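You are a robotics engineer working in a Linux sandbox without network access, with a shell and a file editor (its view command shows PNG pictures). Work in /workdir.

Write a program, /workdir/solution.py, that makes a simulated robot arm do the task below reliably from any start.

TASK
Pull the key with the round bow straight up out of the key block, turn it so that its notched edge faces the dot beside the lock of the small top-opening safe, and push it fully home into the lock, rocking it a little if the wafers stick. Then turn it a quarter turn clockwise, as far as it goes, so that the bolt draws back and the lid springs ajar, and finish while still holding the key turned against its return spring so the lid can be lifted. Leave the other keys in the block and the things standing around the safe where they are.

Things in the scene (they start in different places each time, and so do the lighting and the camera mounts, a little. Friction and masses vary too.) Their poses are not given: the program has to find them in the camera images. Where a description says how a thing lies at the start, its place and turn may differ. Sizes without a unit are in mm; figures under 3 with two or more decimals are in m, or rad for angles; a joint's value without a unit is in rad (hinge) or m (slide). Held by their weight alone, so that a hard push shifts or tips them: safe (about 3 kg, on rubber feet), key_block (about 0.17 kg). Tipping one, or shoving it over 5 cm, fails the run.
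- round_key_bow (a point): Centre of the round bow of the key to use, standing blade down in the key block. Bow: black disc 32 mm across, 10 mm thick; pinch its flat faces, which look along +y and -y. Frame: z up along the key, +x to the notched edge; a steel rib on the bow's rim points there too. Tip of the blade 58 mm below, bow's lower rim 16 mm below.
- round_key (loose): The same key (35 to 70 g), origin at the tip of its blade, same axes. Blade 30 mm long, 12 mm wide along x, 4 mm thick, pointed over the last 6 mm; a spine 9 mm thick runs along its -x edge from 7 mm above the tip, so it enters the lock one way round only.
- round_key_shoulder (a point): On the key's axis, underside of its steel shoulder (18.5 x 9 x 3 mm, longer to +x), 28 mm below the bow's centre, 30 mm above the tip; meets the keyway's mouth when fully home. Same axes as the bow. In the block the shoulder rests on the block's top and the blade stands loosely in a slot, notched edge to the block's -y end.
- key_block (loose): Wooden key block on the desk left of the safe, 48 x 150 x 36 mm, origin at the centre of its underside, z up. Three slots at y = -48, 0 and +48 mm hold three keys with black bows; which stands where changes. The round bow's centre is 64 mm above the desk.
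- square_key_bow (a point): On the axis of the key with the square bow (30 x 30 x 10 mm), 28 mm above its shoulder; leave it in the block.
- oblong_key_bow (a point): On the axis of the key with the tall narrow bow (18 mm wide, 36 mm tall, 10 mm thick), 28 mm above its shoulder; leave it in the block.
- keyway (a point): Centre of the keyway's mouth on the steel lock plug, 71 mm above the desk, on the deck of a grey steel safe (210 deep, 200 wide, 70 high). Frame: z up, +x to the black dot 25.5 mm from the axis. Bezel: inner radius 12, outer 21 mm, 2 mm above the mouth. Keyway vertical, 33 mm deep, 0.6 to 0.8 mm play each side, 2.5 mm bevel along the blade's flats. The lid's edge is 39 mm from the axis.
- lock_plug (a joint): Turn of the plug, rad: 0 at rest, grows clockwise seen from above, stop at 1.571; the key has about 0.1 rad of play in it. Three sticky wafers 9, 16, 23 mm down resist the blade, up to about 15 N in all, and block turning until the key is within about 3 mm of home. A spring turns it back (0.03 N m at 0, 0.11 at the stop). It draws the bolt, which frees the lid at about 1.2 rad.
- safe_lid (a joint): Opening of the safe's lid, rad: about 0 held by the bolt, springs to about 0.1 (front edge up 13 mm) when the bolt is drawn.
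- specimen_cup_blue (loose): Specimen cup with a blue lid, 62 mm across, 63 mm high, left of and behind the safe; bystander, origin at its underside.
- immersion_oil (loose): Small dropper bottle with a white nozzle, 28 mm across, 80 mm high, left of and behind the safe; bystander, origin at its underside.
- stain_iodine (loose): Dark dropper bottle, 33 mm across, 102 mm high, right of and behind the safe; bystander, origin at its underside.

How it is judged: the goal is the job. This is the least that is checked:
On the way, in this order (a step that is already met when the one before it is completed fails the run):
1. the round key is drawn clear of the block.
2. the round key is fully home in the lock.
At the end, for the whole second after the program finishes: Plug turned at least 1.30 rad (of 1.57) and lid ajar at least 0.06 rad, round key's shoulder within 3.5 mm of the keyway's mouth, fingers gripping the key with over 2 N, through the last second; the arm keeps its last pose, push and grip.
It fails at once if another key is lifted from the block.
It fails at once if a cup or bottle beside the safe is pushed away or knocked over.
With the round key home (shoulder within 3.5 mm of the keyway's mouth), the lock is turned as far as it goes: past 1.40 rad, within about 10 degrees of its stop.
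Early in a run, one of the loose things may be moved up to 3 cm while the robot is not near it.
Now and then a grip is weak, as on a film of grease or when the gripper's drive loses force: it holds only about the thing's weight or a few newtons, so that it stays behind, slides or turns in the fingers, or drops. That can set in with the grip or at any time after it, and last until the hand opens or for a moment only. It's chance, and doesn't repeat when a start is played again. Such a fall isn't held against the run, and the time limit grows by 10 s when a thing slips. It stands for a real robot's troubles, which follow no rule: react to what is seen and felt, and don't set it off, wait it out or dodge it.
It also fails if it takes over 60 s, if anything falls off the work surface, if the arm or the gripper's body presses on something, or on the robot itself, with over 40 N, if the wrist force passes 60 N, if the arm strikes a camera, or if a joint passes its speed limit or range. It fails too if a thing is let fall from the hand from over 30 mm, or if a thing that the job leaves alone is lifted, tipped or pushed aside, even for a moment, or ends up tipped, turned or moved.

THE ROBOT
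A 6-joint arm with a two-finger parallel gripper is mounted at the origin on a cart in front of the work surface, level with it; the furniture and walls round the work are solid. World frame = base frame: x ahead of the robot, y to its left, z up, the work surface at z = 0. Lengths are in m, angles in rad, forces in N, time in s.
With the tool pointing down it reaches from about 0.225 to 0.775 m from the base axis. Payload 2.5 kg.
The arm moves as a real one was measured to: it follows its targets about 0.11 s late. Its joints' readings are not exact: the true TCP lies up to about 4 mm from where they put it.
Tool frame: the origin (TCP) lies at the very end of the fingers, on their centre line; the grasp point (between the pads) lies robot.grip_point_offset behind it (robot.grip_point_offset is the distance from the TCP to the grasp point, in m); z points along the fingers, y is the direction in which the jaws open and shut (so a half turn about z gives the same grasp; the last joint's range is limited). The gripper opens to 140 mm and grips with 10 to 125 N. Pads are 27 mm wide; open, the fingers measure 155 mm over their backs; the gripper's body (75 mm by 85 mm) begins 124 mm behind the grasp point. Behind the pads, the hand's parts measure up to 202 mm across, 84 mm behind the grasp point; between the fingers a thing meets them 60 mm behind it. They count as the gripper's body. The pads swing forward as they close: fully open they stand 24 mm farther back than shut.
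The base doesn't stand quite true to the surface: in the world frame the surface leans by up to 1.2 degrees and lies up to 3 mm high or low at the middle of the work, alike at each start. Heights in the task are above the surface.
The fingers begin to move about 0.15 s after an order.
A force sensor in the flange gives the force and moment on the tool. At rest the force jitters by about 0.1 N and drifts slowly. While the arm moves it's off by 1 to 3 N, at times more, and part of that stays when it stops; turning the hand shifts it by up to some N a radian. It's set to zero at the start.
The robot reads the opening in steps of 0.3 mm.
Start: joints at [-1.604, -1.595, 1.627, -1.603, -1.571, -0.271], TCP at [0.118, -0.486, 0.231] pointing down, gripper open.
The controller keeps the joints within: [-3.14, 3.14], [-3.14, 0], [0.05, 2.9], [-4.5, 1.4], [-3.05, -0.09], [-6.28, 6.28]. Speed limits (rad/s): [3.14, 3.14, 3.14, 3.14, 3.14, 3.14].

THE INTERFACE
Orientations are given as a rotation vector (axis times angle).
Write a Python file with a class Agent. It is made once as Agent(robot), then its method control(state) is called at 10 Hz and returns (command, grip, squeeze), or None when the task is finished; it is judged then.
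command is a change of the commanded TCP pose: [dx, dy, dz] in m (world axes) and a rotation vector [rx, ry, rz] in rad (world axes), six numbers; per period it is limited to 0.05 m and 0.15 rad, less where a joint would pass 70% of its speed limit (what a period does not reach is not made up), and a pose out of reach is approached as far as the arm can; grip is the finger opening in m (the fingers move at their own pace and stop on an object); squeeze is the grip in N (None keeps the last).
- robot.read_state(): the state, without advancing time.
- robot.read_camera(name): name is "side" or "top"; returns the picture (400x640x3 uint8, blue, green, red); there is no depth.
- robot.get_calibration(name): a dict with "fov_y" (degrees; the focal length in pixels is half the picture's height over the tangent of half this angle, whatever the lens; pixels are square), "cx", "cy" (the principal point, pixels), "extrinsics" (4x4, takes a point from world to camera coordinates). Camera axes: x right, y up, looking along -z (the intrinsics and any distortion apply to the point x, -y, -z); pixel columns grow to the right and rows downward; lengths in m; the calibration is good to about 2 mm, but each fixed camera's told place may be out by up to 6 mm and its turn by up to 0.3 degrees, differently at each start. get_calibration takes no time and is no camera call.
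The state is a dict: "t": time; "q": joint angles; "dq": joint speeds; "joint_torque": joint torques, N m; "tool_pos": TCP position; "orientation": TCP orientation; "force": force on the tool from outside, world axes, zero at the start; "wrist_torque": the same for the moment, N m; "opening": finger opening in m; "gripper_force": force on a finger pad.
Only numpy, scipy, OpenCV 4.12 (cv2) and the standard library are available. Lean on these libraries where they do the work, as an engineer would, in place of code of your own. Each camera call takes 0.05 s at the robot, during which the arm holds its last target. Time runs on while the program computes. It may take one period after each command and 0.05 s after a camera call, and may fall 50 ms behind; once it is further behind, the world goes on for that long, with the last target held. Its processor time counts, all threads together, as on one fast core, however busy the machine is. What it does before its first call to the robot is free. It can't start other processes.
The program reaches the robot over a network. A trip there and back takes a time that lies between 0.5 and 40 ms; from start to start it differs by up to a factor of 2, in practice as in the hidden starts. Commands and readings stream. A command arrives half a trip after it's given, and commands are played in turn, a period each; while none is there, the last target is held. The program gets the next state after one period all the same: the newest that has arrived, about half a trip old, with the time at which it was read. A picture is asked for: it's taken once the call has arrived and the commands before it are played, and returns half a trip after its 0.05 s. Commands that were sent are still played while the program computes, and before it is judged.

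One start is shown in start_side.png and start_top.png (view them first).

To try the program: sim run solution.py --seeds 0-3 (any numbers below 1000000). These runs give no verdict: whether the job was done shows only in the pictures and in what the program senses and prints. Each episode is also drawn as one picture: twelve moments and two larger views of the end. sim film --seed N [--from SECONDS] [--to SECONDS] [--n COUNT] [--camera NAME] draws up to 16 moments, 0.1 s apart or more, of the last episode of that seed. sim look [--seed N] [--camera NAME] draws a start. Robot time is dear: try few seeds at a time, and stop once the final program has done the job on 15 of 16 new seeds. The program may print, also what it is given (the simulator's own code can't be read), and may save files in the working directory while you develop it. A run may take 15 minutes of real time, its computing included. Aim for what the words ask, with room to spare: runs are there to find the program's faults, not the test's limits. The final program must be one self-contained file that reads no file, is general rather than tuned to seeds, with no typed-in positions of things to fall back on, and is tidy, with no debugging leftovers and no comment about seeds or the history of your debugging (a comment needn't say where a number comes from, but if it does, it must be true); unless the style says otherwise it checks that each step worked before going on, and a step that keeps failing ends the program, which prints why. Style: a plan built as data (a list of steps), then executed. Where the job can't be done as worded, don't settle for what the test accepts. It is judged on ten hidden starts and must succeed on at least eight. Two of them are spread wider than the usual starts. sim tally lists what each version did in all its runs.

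View /workdir/start_side.png

View /workdir/start_top.png

```bash
cd /workdir; ls -la; sim --help; sim run --help; sim look --help; sim film --help; nproc; python3 -V
```

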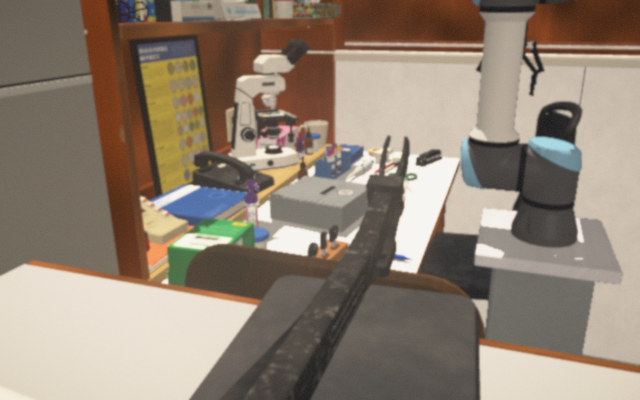

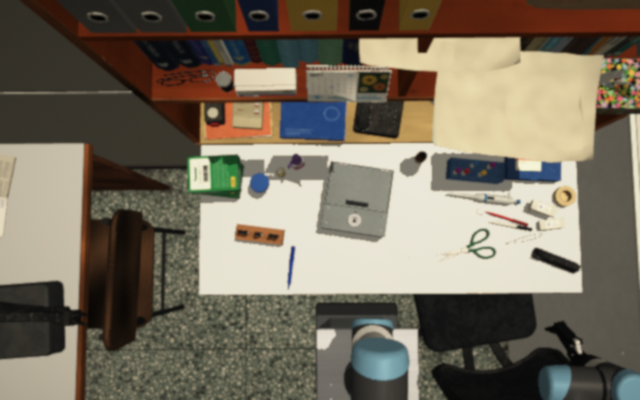

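```text
total 656
drwxr-xr-x  3 agent agent   4096 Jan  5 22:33 .
drwxr-xr-x 23 root  root    4096 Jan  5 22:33 ..
drwxr-xr-x  2 agent agent   4096 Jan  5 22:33 pics
-rw-r--r--  1 agent agent 360622 Jan  1  1970 start_side.png
-rw-r--r--  1 agent agent 293207 Jan  1  1970 start_top.png
usage: sim [-h] {run,look,film,tally} ...

positional arguments:
  {run,look,film,tally}

options:
  -h, --help            show this help message and exit
usage: sim run [-h] [--seeds SEEDS] [--film] program

positional arguments:
  program

options:
  -h, --help     show this help message and exit
  --seeds SEEDS
  --film
usage: sim look [-h] [--seed SEED] [--camera CAMERA]

options:
  -h, --help       show this help message and exit
  --seed SEED
  --camera CAMERA
usage: sim film [-h] [--seed SEED] [--from START] [--to STOP] [--n N]
                [--camera CAMERA]

options:
  -h, --help       show this help message and exit
  --seed SEED
  --from START
  --to STOP
  --n N
  --camera CAMERA
4
Python 3.13.15
```

```bash
cd /workdir; mkdir -p d; cat > probe.py <<'E'
import numpy as np, cv2, pickle, time, os
class Agent:
    def __init__(s, robot):
        s.r=robot
        print([a for a in dir(robot) if not a.startswith('_')], robot.grip_point_offset)
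    def control(s, st):
        r=s.r
        c={n:r.get_calibration(n) for n in ('top','side')}
        print(c, st)
        im={n:[r.read_camera(n) for i in range(6)] for n in c}
        print(r.read_state()['t'])
        k=int(abs(c['top']['extrinsics'][0][3])*1e9)
        pickle.dump((c,im,st),open(f'd/p{k}.pkl','wb')); print('FILE',k)
        return None
E
time sim run probe.py --seeds 0-1; time sim look --seed 2; ls pics d
```

```text
seed 0: ran (2.15 s)
  peaks (forces smoothed over 0.04 s; joint_speed as a share of its limit): {'wrist_N': 0.04, 'joint_speed': 0.0}
  printed:
    ['IKError', 'get_calibration', 'grip_point_offset', 'read_camera', 'read_state'] 0.0188
    {'top': {'fov_y': 41.438282939350444, 'cx': 325.0702657031, 'cy': 205.85144006186889, 'extrinsics': array([[ 2.65808894e-03, -9.99897139e-01, -1.40941645e-02,
             1.55142901e-01],
           [ 9.97235352e-01,  1.60384254e-03,  7.42905122e-02,
            -5.50989211e-01],
           [-7.42602658e-02, -1.42526698e-02,  9.97137039e-01,
            -1.65742724e+00],
           [ 0.00000000e+00,  0.00000000e+00,  0.00000000e+00,
             1.00000000e+00]])}, 'side': {'fov_y': 40.93181604142302, 'cx': 324.3357281466198, 'cy': 195.7371932184769, 'extrinsics': array([[-0.94240839, -0.33407731, -0.01608676,  0.5416473 ],
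           [ 0.09961196, -0.3262627 ,  0.94001602, -0.07479881],
           [-0.31928653,  0.88427654,  0.3407508 , -1.30195913],
           [ 0.        ,  0.        ,  0.        ,  1.        ]])}} {'t': 0.0, 'q': array([-1.604304, -1.5945  ,  1.6272  , -1.6035  , -1.5708  , -0.271308]), 'dq': array([ 4.49992753e-05, -3.57646700e-04, -1.03394488e-03,  5.70349569e-04,
           -7.99446955e-04,  2.79363692e-04]), 'joint_torque': array([-1.60324498e-01, -2.16805708e+01, -2.37612982e+01, -2.68684241e+00,
            5.50637249e-03,  2.61247275e-03]), 'tool_pos': array([ 0.11778527, -0.48593733,  0.23119886]), 'orientation': array([ 2.46926124e+00, -1.94224640e+00, -1.23880808e-06]), 'force': array([0., 0., 0.]), 'wrist_torque': array([-4.73592192e-05, -6.66359344e-04,  4.03087697e-04]), 'gripper_force': 0.0, 'opening': 0.140007}
    0.8417
    FILE 155142900
seed 1: ran (2.18 s)
  peaks (forces smoothed over 0.04 s; joint_speed as a share of its limit): {'wrist_N': 0.04, 'joint_speed': 0.0}
  printed:
    ['IKError', 'get_calibration', 'grip_point_offset', 'read_camera', 'read_state'] 0.0188
    {'top': {'fov_y': 41.438282939350444, 'cx': 325.0702657031, 'cy': 205.85144006186889, 'extrinsics': array([[-0.01930657, -0.99974292, -0.01188941,  0.15006267],
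           [ 0.99833311, -0.01992352,  0.05416698, -0.51420259],
           [-0.05438994, -0.01082381,  0.99846111, -1.66407853],
           [ 0.        ,  0.        ,  0.        ,  1.        ]])}, 'side': {'fov_y': 40.93181604142302, 'cx': 324.3357281466198, 'cy': 195.7371932184769, 'extrinsics': array([[-0.94808751, -0.31787481, -0.00925607,  0.53589815],
           [ 0.10648766, -0.34476499,  0.93262934, -0.06937949],
           [-0.29965054,  0.88322857,  0.36071713, -1.32020714],
           [ 0.        ,  0.        ,  0.        ,  1.        ]])}} {'t': 0.0, 'q': array([-1.604304, -1.5945  ,  1.6272  , -1.6035  , -1.5708  , -0.271296]), 'dq': array([-3.65643282e-04, -6.81723369e-05, -9.46361897e-04,  7.92778975e-04,
            3.43243101e-04,  7.97500297e-04]), 'joint_torque': array([-1.58900001e-01, -2.16891848e+01, -2.37580470e+01, -2.68586687e+00,
            1.27652953e-02,  6.10210232e-03]), 'tool_pos': array([ 0.11778527, -0.48593733,  0.23119886]), 'orientation': array([ 2.46924958e+00, -1.94226122e+00, -1.23875969e-06]), 'force': array([0., 0., 0.]), 'wrist_torque': array([0.00772348, 0.00514869, 0.00291029]), 'gripper_force': 0.0, 'opening': 0.140007}
    0.875
    FILE 150062671
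2 run
picture: /workdir/pics/look_1.png
d:
p150062671.pkl
p155142900.pkl

pics:
look_1.png

real	0m8.761s
user	0m0.020s
sys	0m0.003s

real	0m2.231s
user	0m0.025s
sys	0m0.000s
```

```bash
cd /workdir; cat > v.py <<'E'
import pickle,glob,cv2,numpy as np
rows=[]
for f in sorted(glob.glob('d/p*.pkl')):
    c,im,st=pickle.load(open(f,'rb'))
    for n in c: print(n,np.linalg.inv(c[n]['extrinsics'])[:3,3], np.std(np.array(im[n],float),0).mean())
    t=np.mean(im['top'],0).astype('u1');s=np.mean(im['side'],0).astype('u1')
    rows.append(np.hstack([cv2.resize(t[150:275,215:415],None,fx=5,fy=5,interpolation=cv2.INTER_CUBIC),cv2.resize(s[155:280,230:430],None,fx=5,fy=5,interpolation=cv2.INTER_CUBIC)]))
cv2.imwrite('d/v.png',np.vstack(rows))
E
python3 v.py
```

View /workdir/d/v.png

View /workdir/pics/look_1.png

```text
top [0.42573353 0.1217677  1.69115465] 0.46035501917811233
side [0.11986562 1.31247356 0.54588699] 1.252198227473867
top [0.42597255 0.13238788 1.69580197] 0.4426969162914799
side [0.1022058  1.30783993 0.52266905] 1.4229985616254102
```

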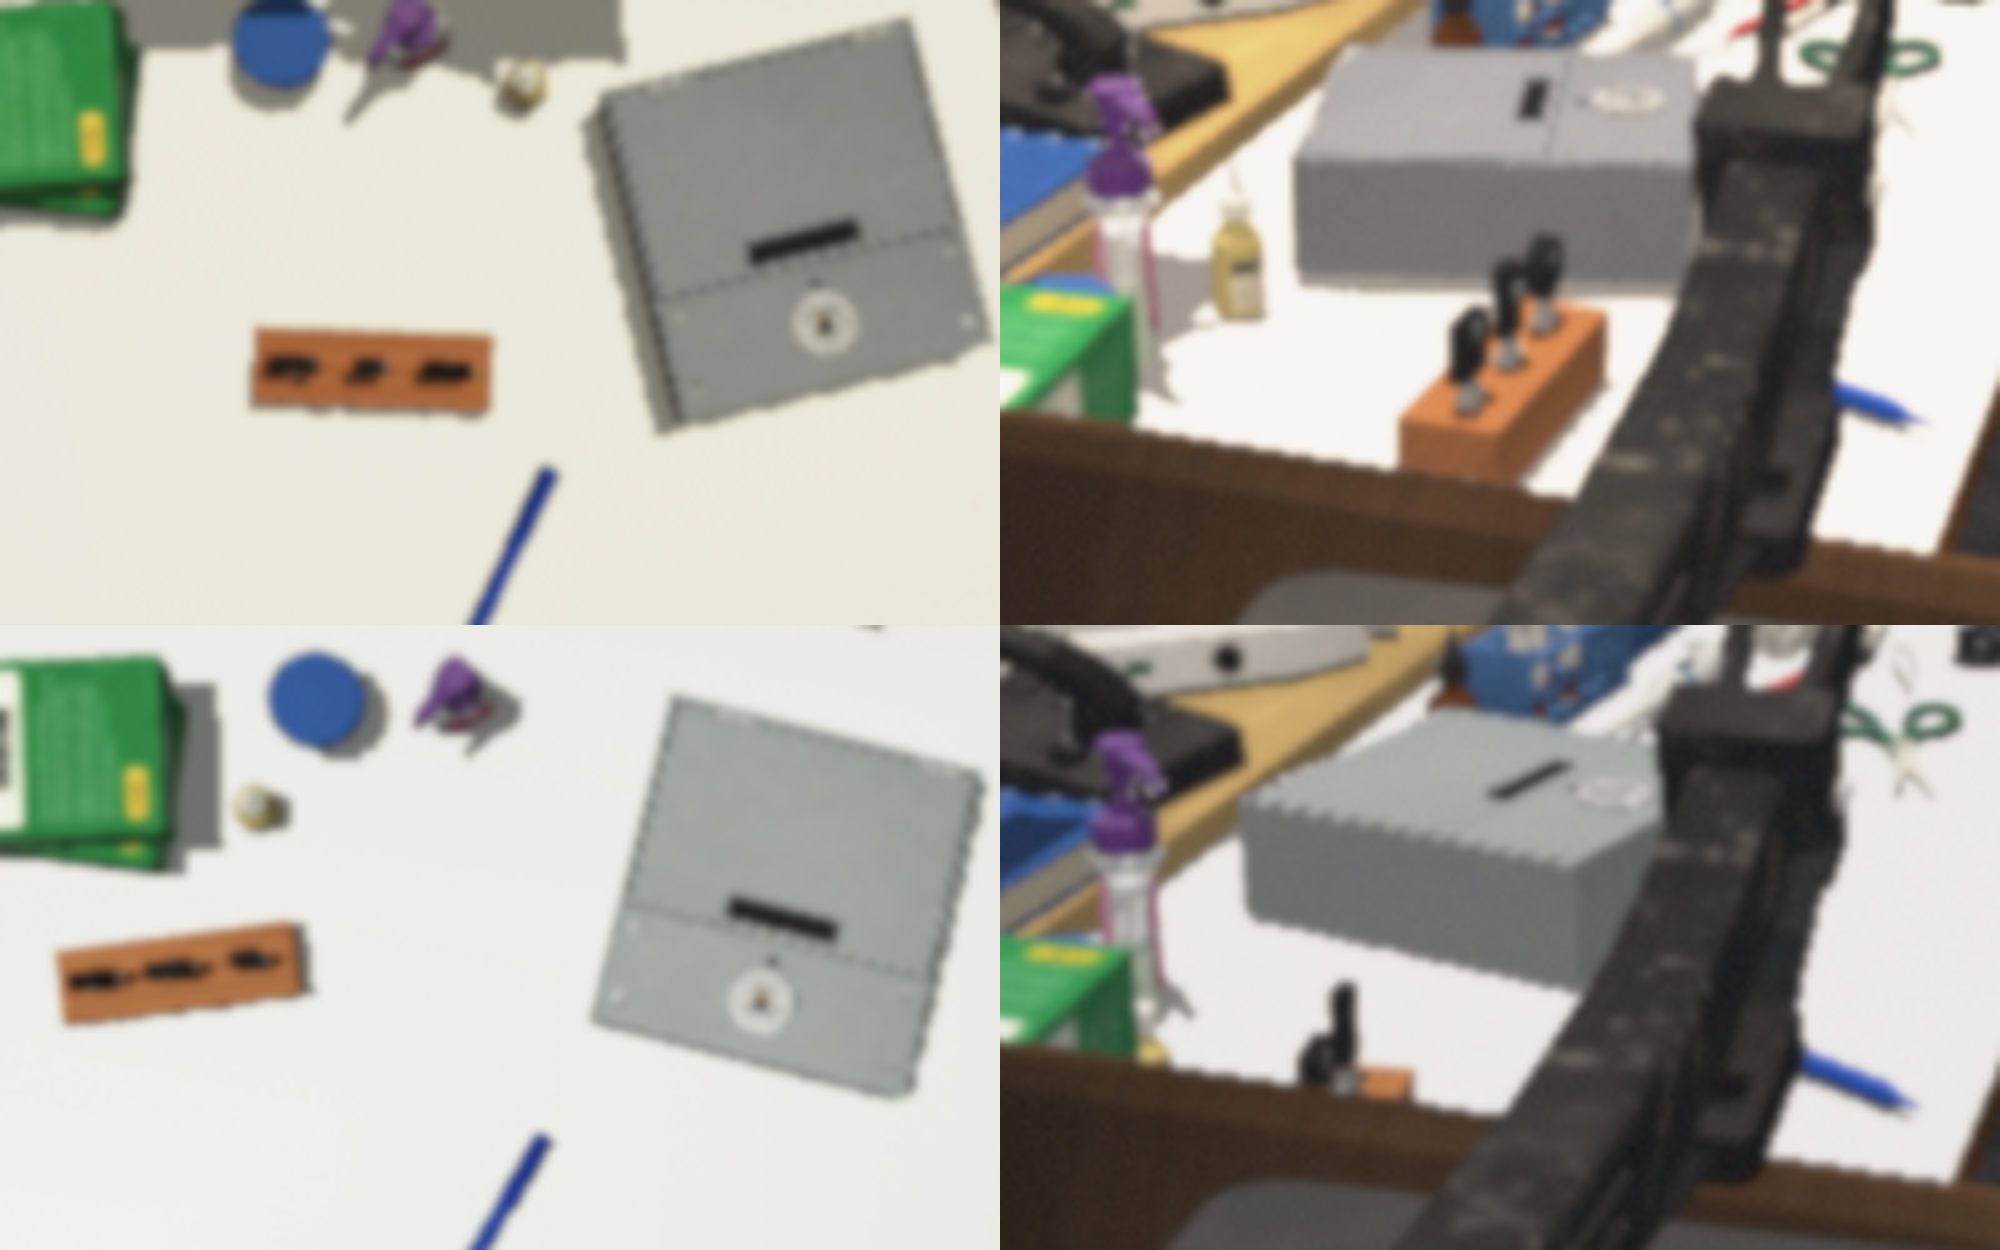

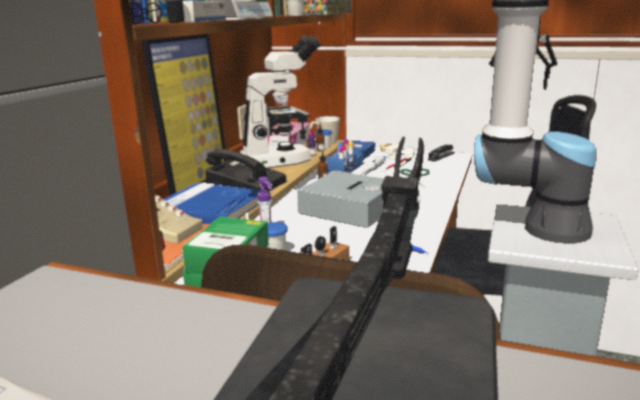

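```bash
cd /workdir; mv d/p155142900.pkl d/s0.pkl; mv d/p150062671.pkl d/s1.pkl; cat > probe.py <<'E'
import numpy as np, cv2, pickle, time, os
class Agent:
    def __init__(s, robot):
        s.r=robot
    def control(s, st):
        r=s.r
        c={n:r.get_calibration(n) for n in ('top','side')}
        im={n:[r.read_camera(n) for i in range(4)] for n in c}
        k=int(abs(c['top']['extrinsics'][0][3])*1e9)
        pickle.dump((c,im,st),open(f'd/p{k}.pkl','wb')); print('FILE',k)
        return None
E
cat > ren.py <<'E'
import sys,re,os
pre=sys.argv[1]
for l in sys.stdin:
    m=re.match(r'seed (\d+)',l)
    if m: s=m[1]
    m=re.search(r'FILE (\d+)',l)
    if m:
        if os.path.exists(f'd/p{m[1]}.pkl'): os.rename(f'd/p{m[1]}.pkl',f'd/{pre}{s}.pkl')
    else: print(l,end='')
E
sim run probe.py --seeds 2-15 | python3 ren.py s | tail -5; ls pics
cat > v.py <<'E'
import pickle,glob,cv2,numpy as np
T=[];S=[]
for i in range(16):
    c,im,st=pickle.load(open(f'd/s{i}.pkl','rb'))
    t=np.mean(im['top'],0).astype('u1');s=np.mean(im['side'],0).astype('u1')
    T.append(cv2.resize(t[140:300,190:440],None,fx=2,fy=2,interpolation=cv2.INTER_CUBIC));S.append(cv2.resize(s[165:290,260:385],None,fx=4,fy=4,interpolation=cv2.INTER_CUBIC))
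g=lambda L:np.vstack([np.hstack(L[i:i+4]) for i in range(0,16,4)])
cv2.imwrite('d/v.png',g(T));cv2.imwrite('d/w.png',g(S))
E
python3 v.py; sim film --seed 3 --n 2 --camera x
```

View /workdir/d/v.png

View /workdir/d/w.png

```text
  printed:
seed 15: ran (1.83 s)
  peaks (forces smoothed over 0.04 s; joint_speed as a share of its limit): {'wrist_N': 0.03, 'joint_speed': 0.0}
  printed:
14 run
look_1.png
refused: cameras: side, top
```

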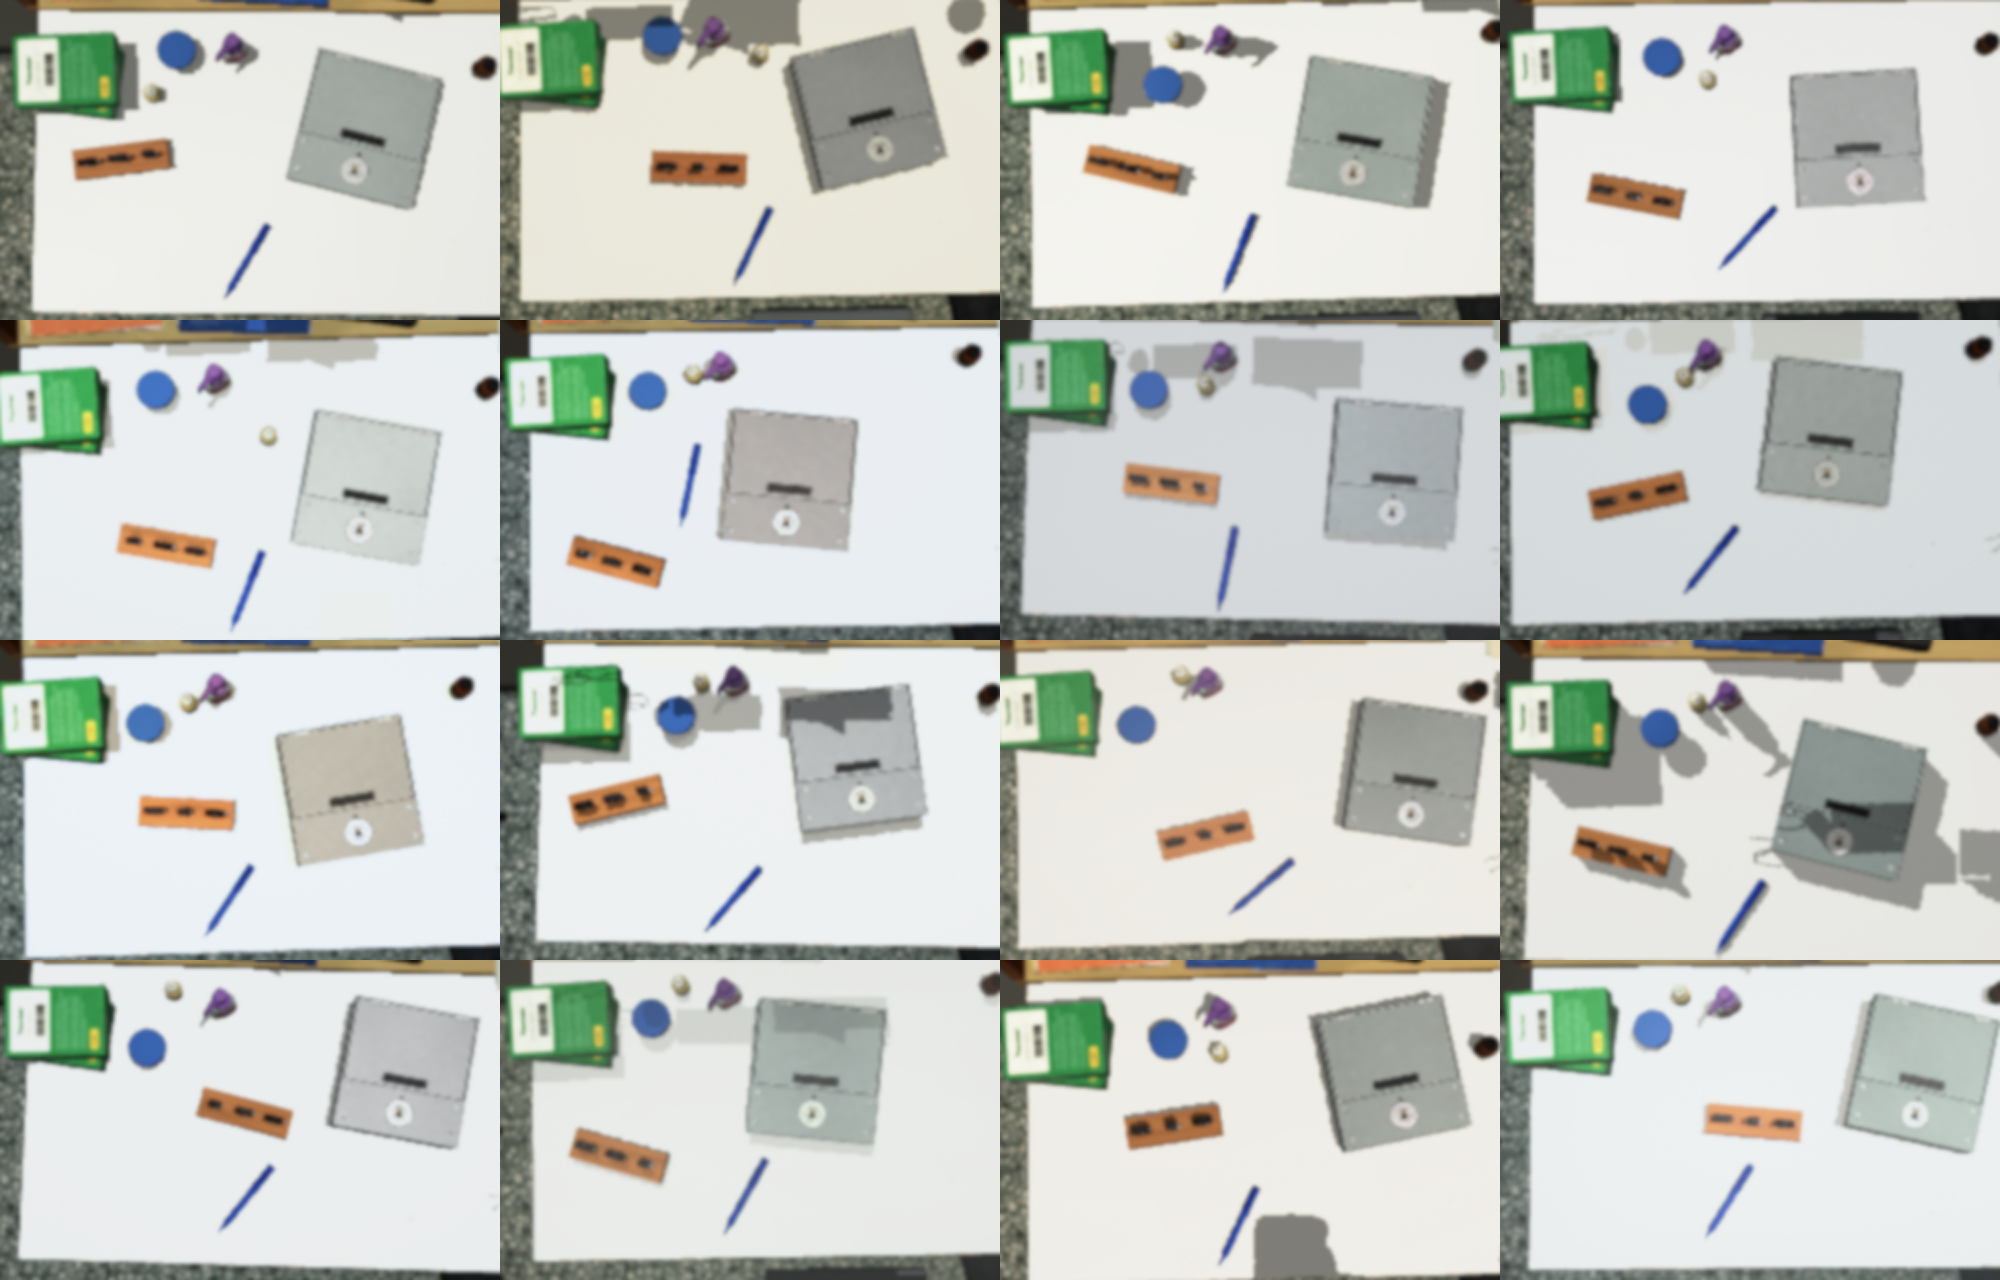

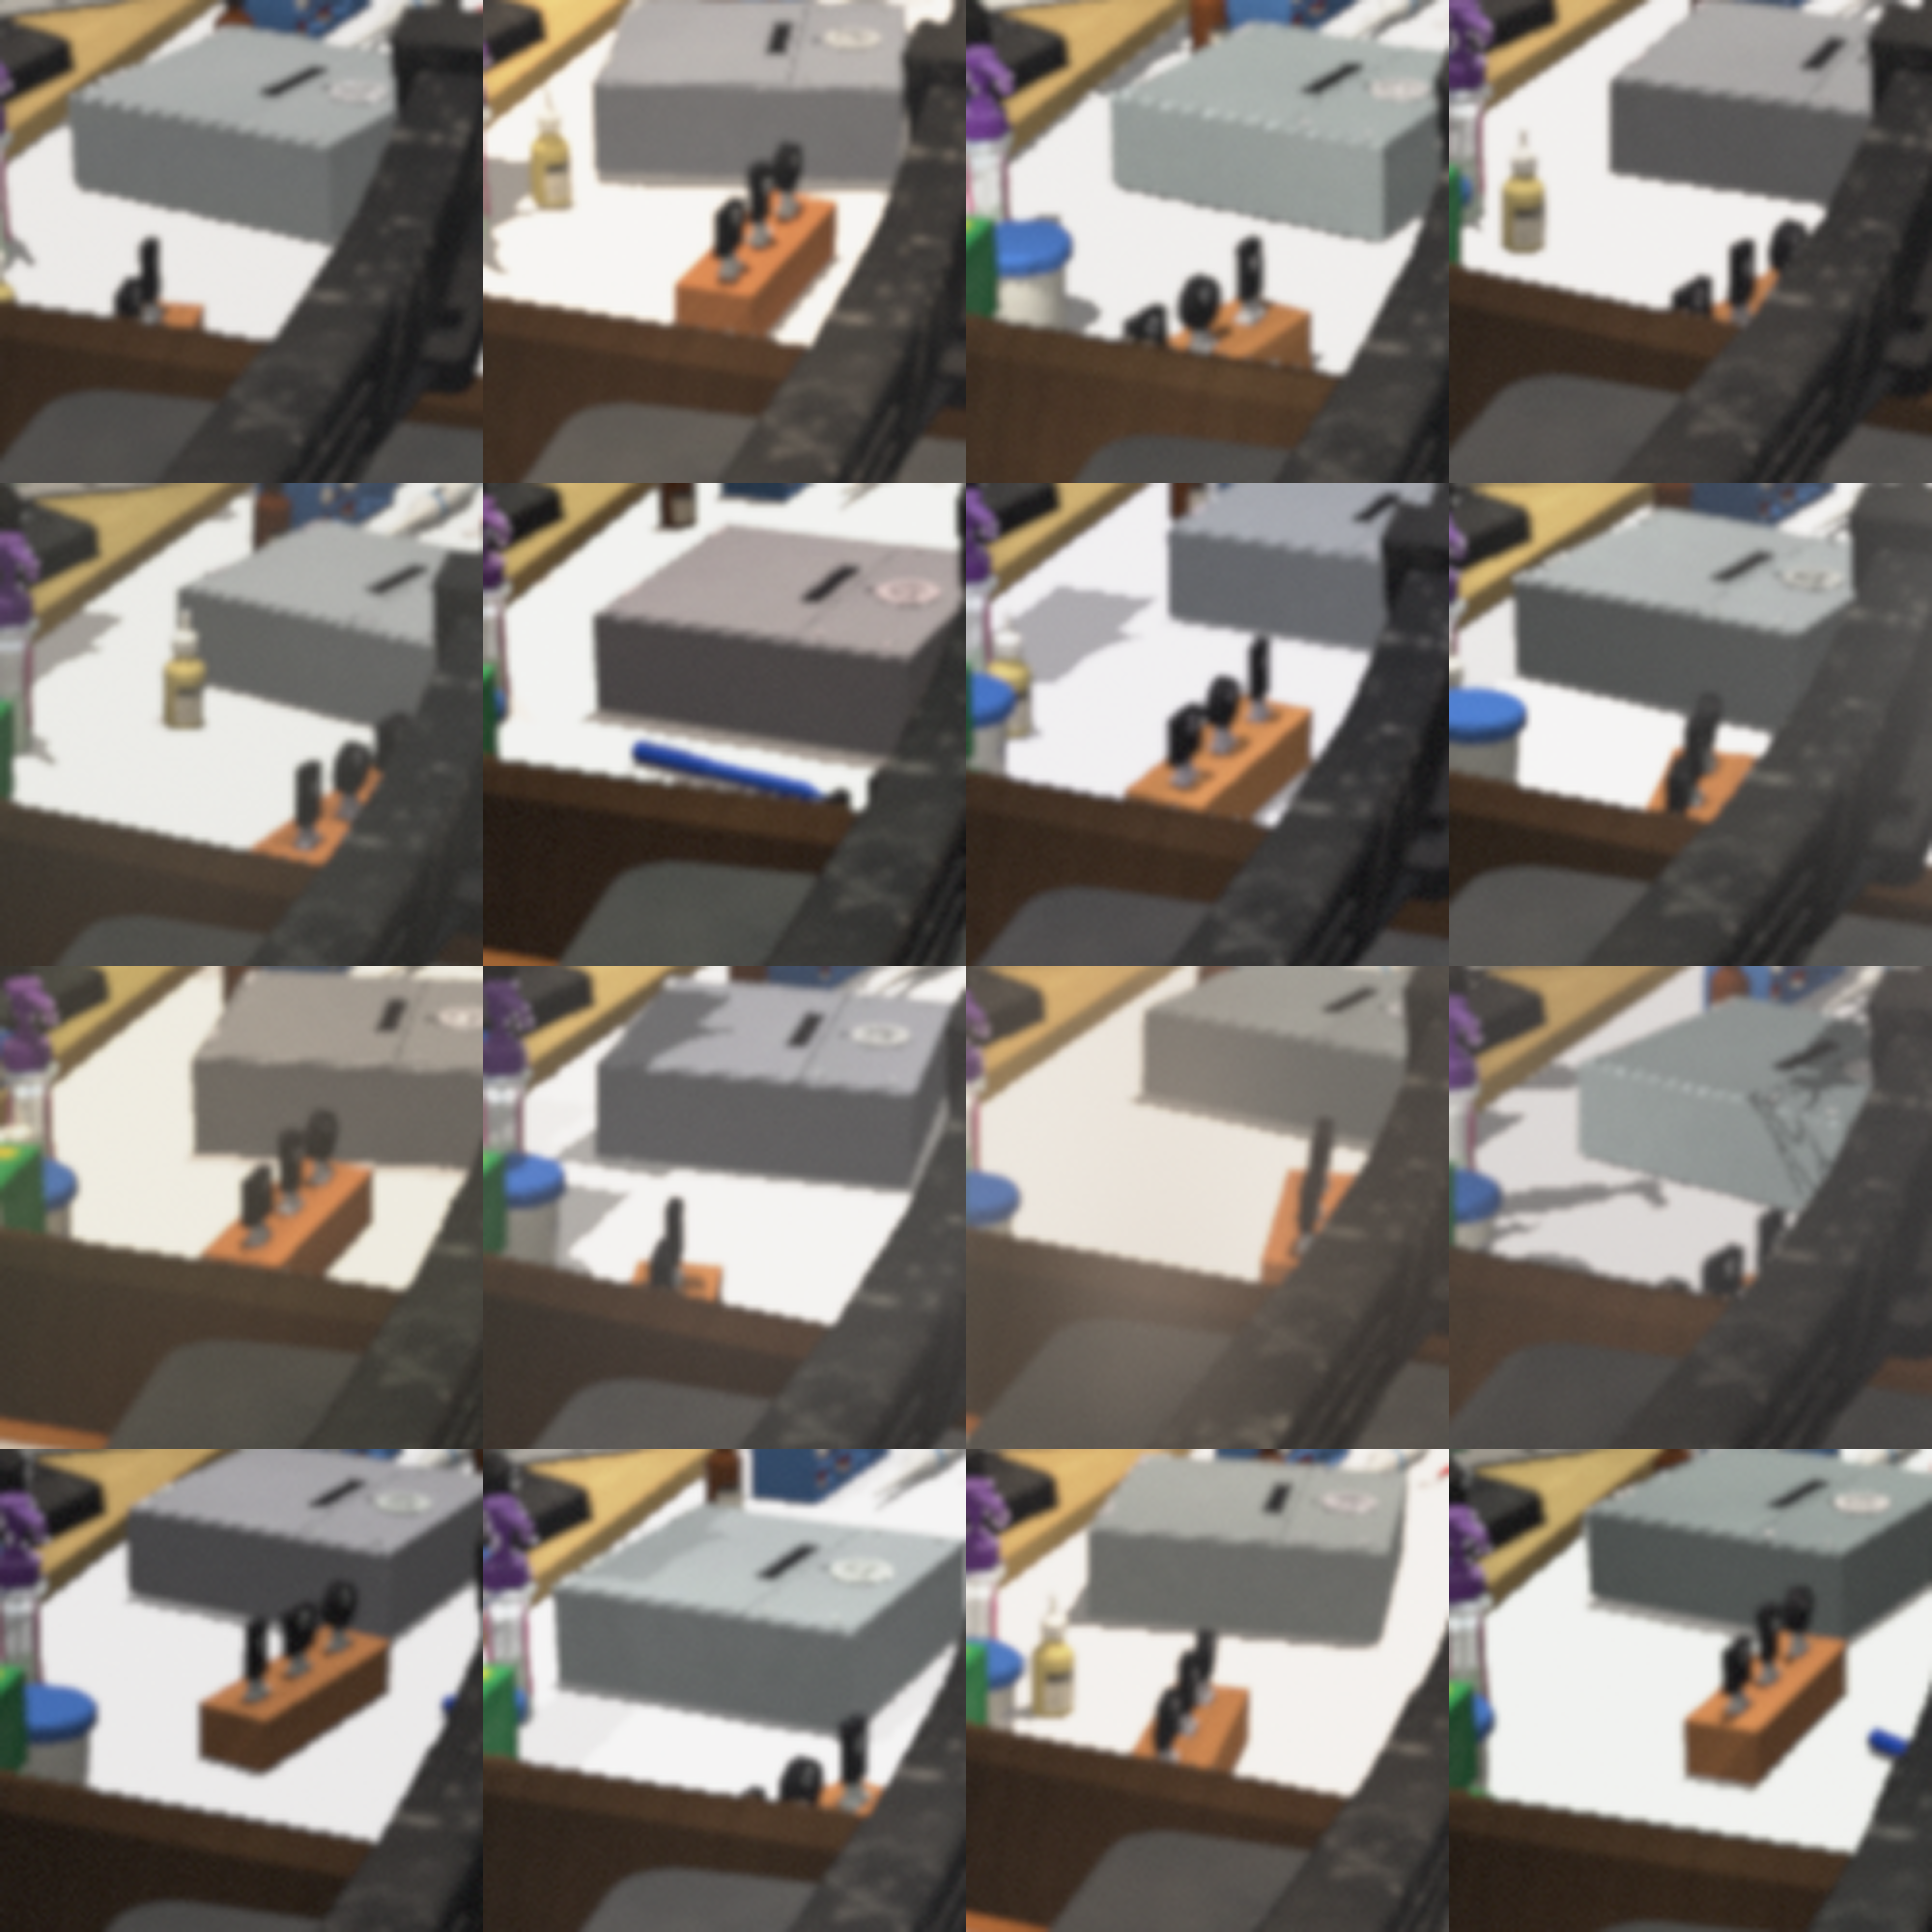

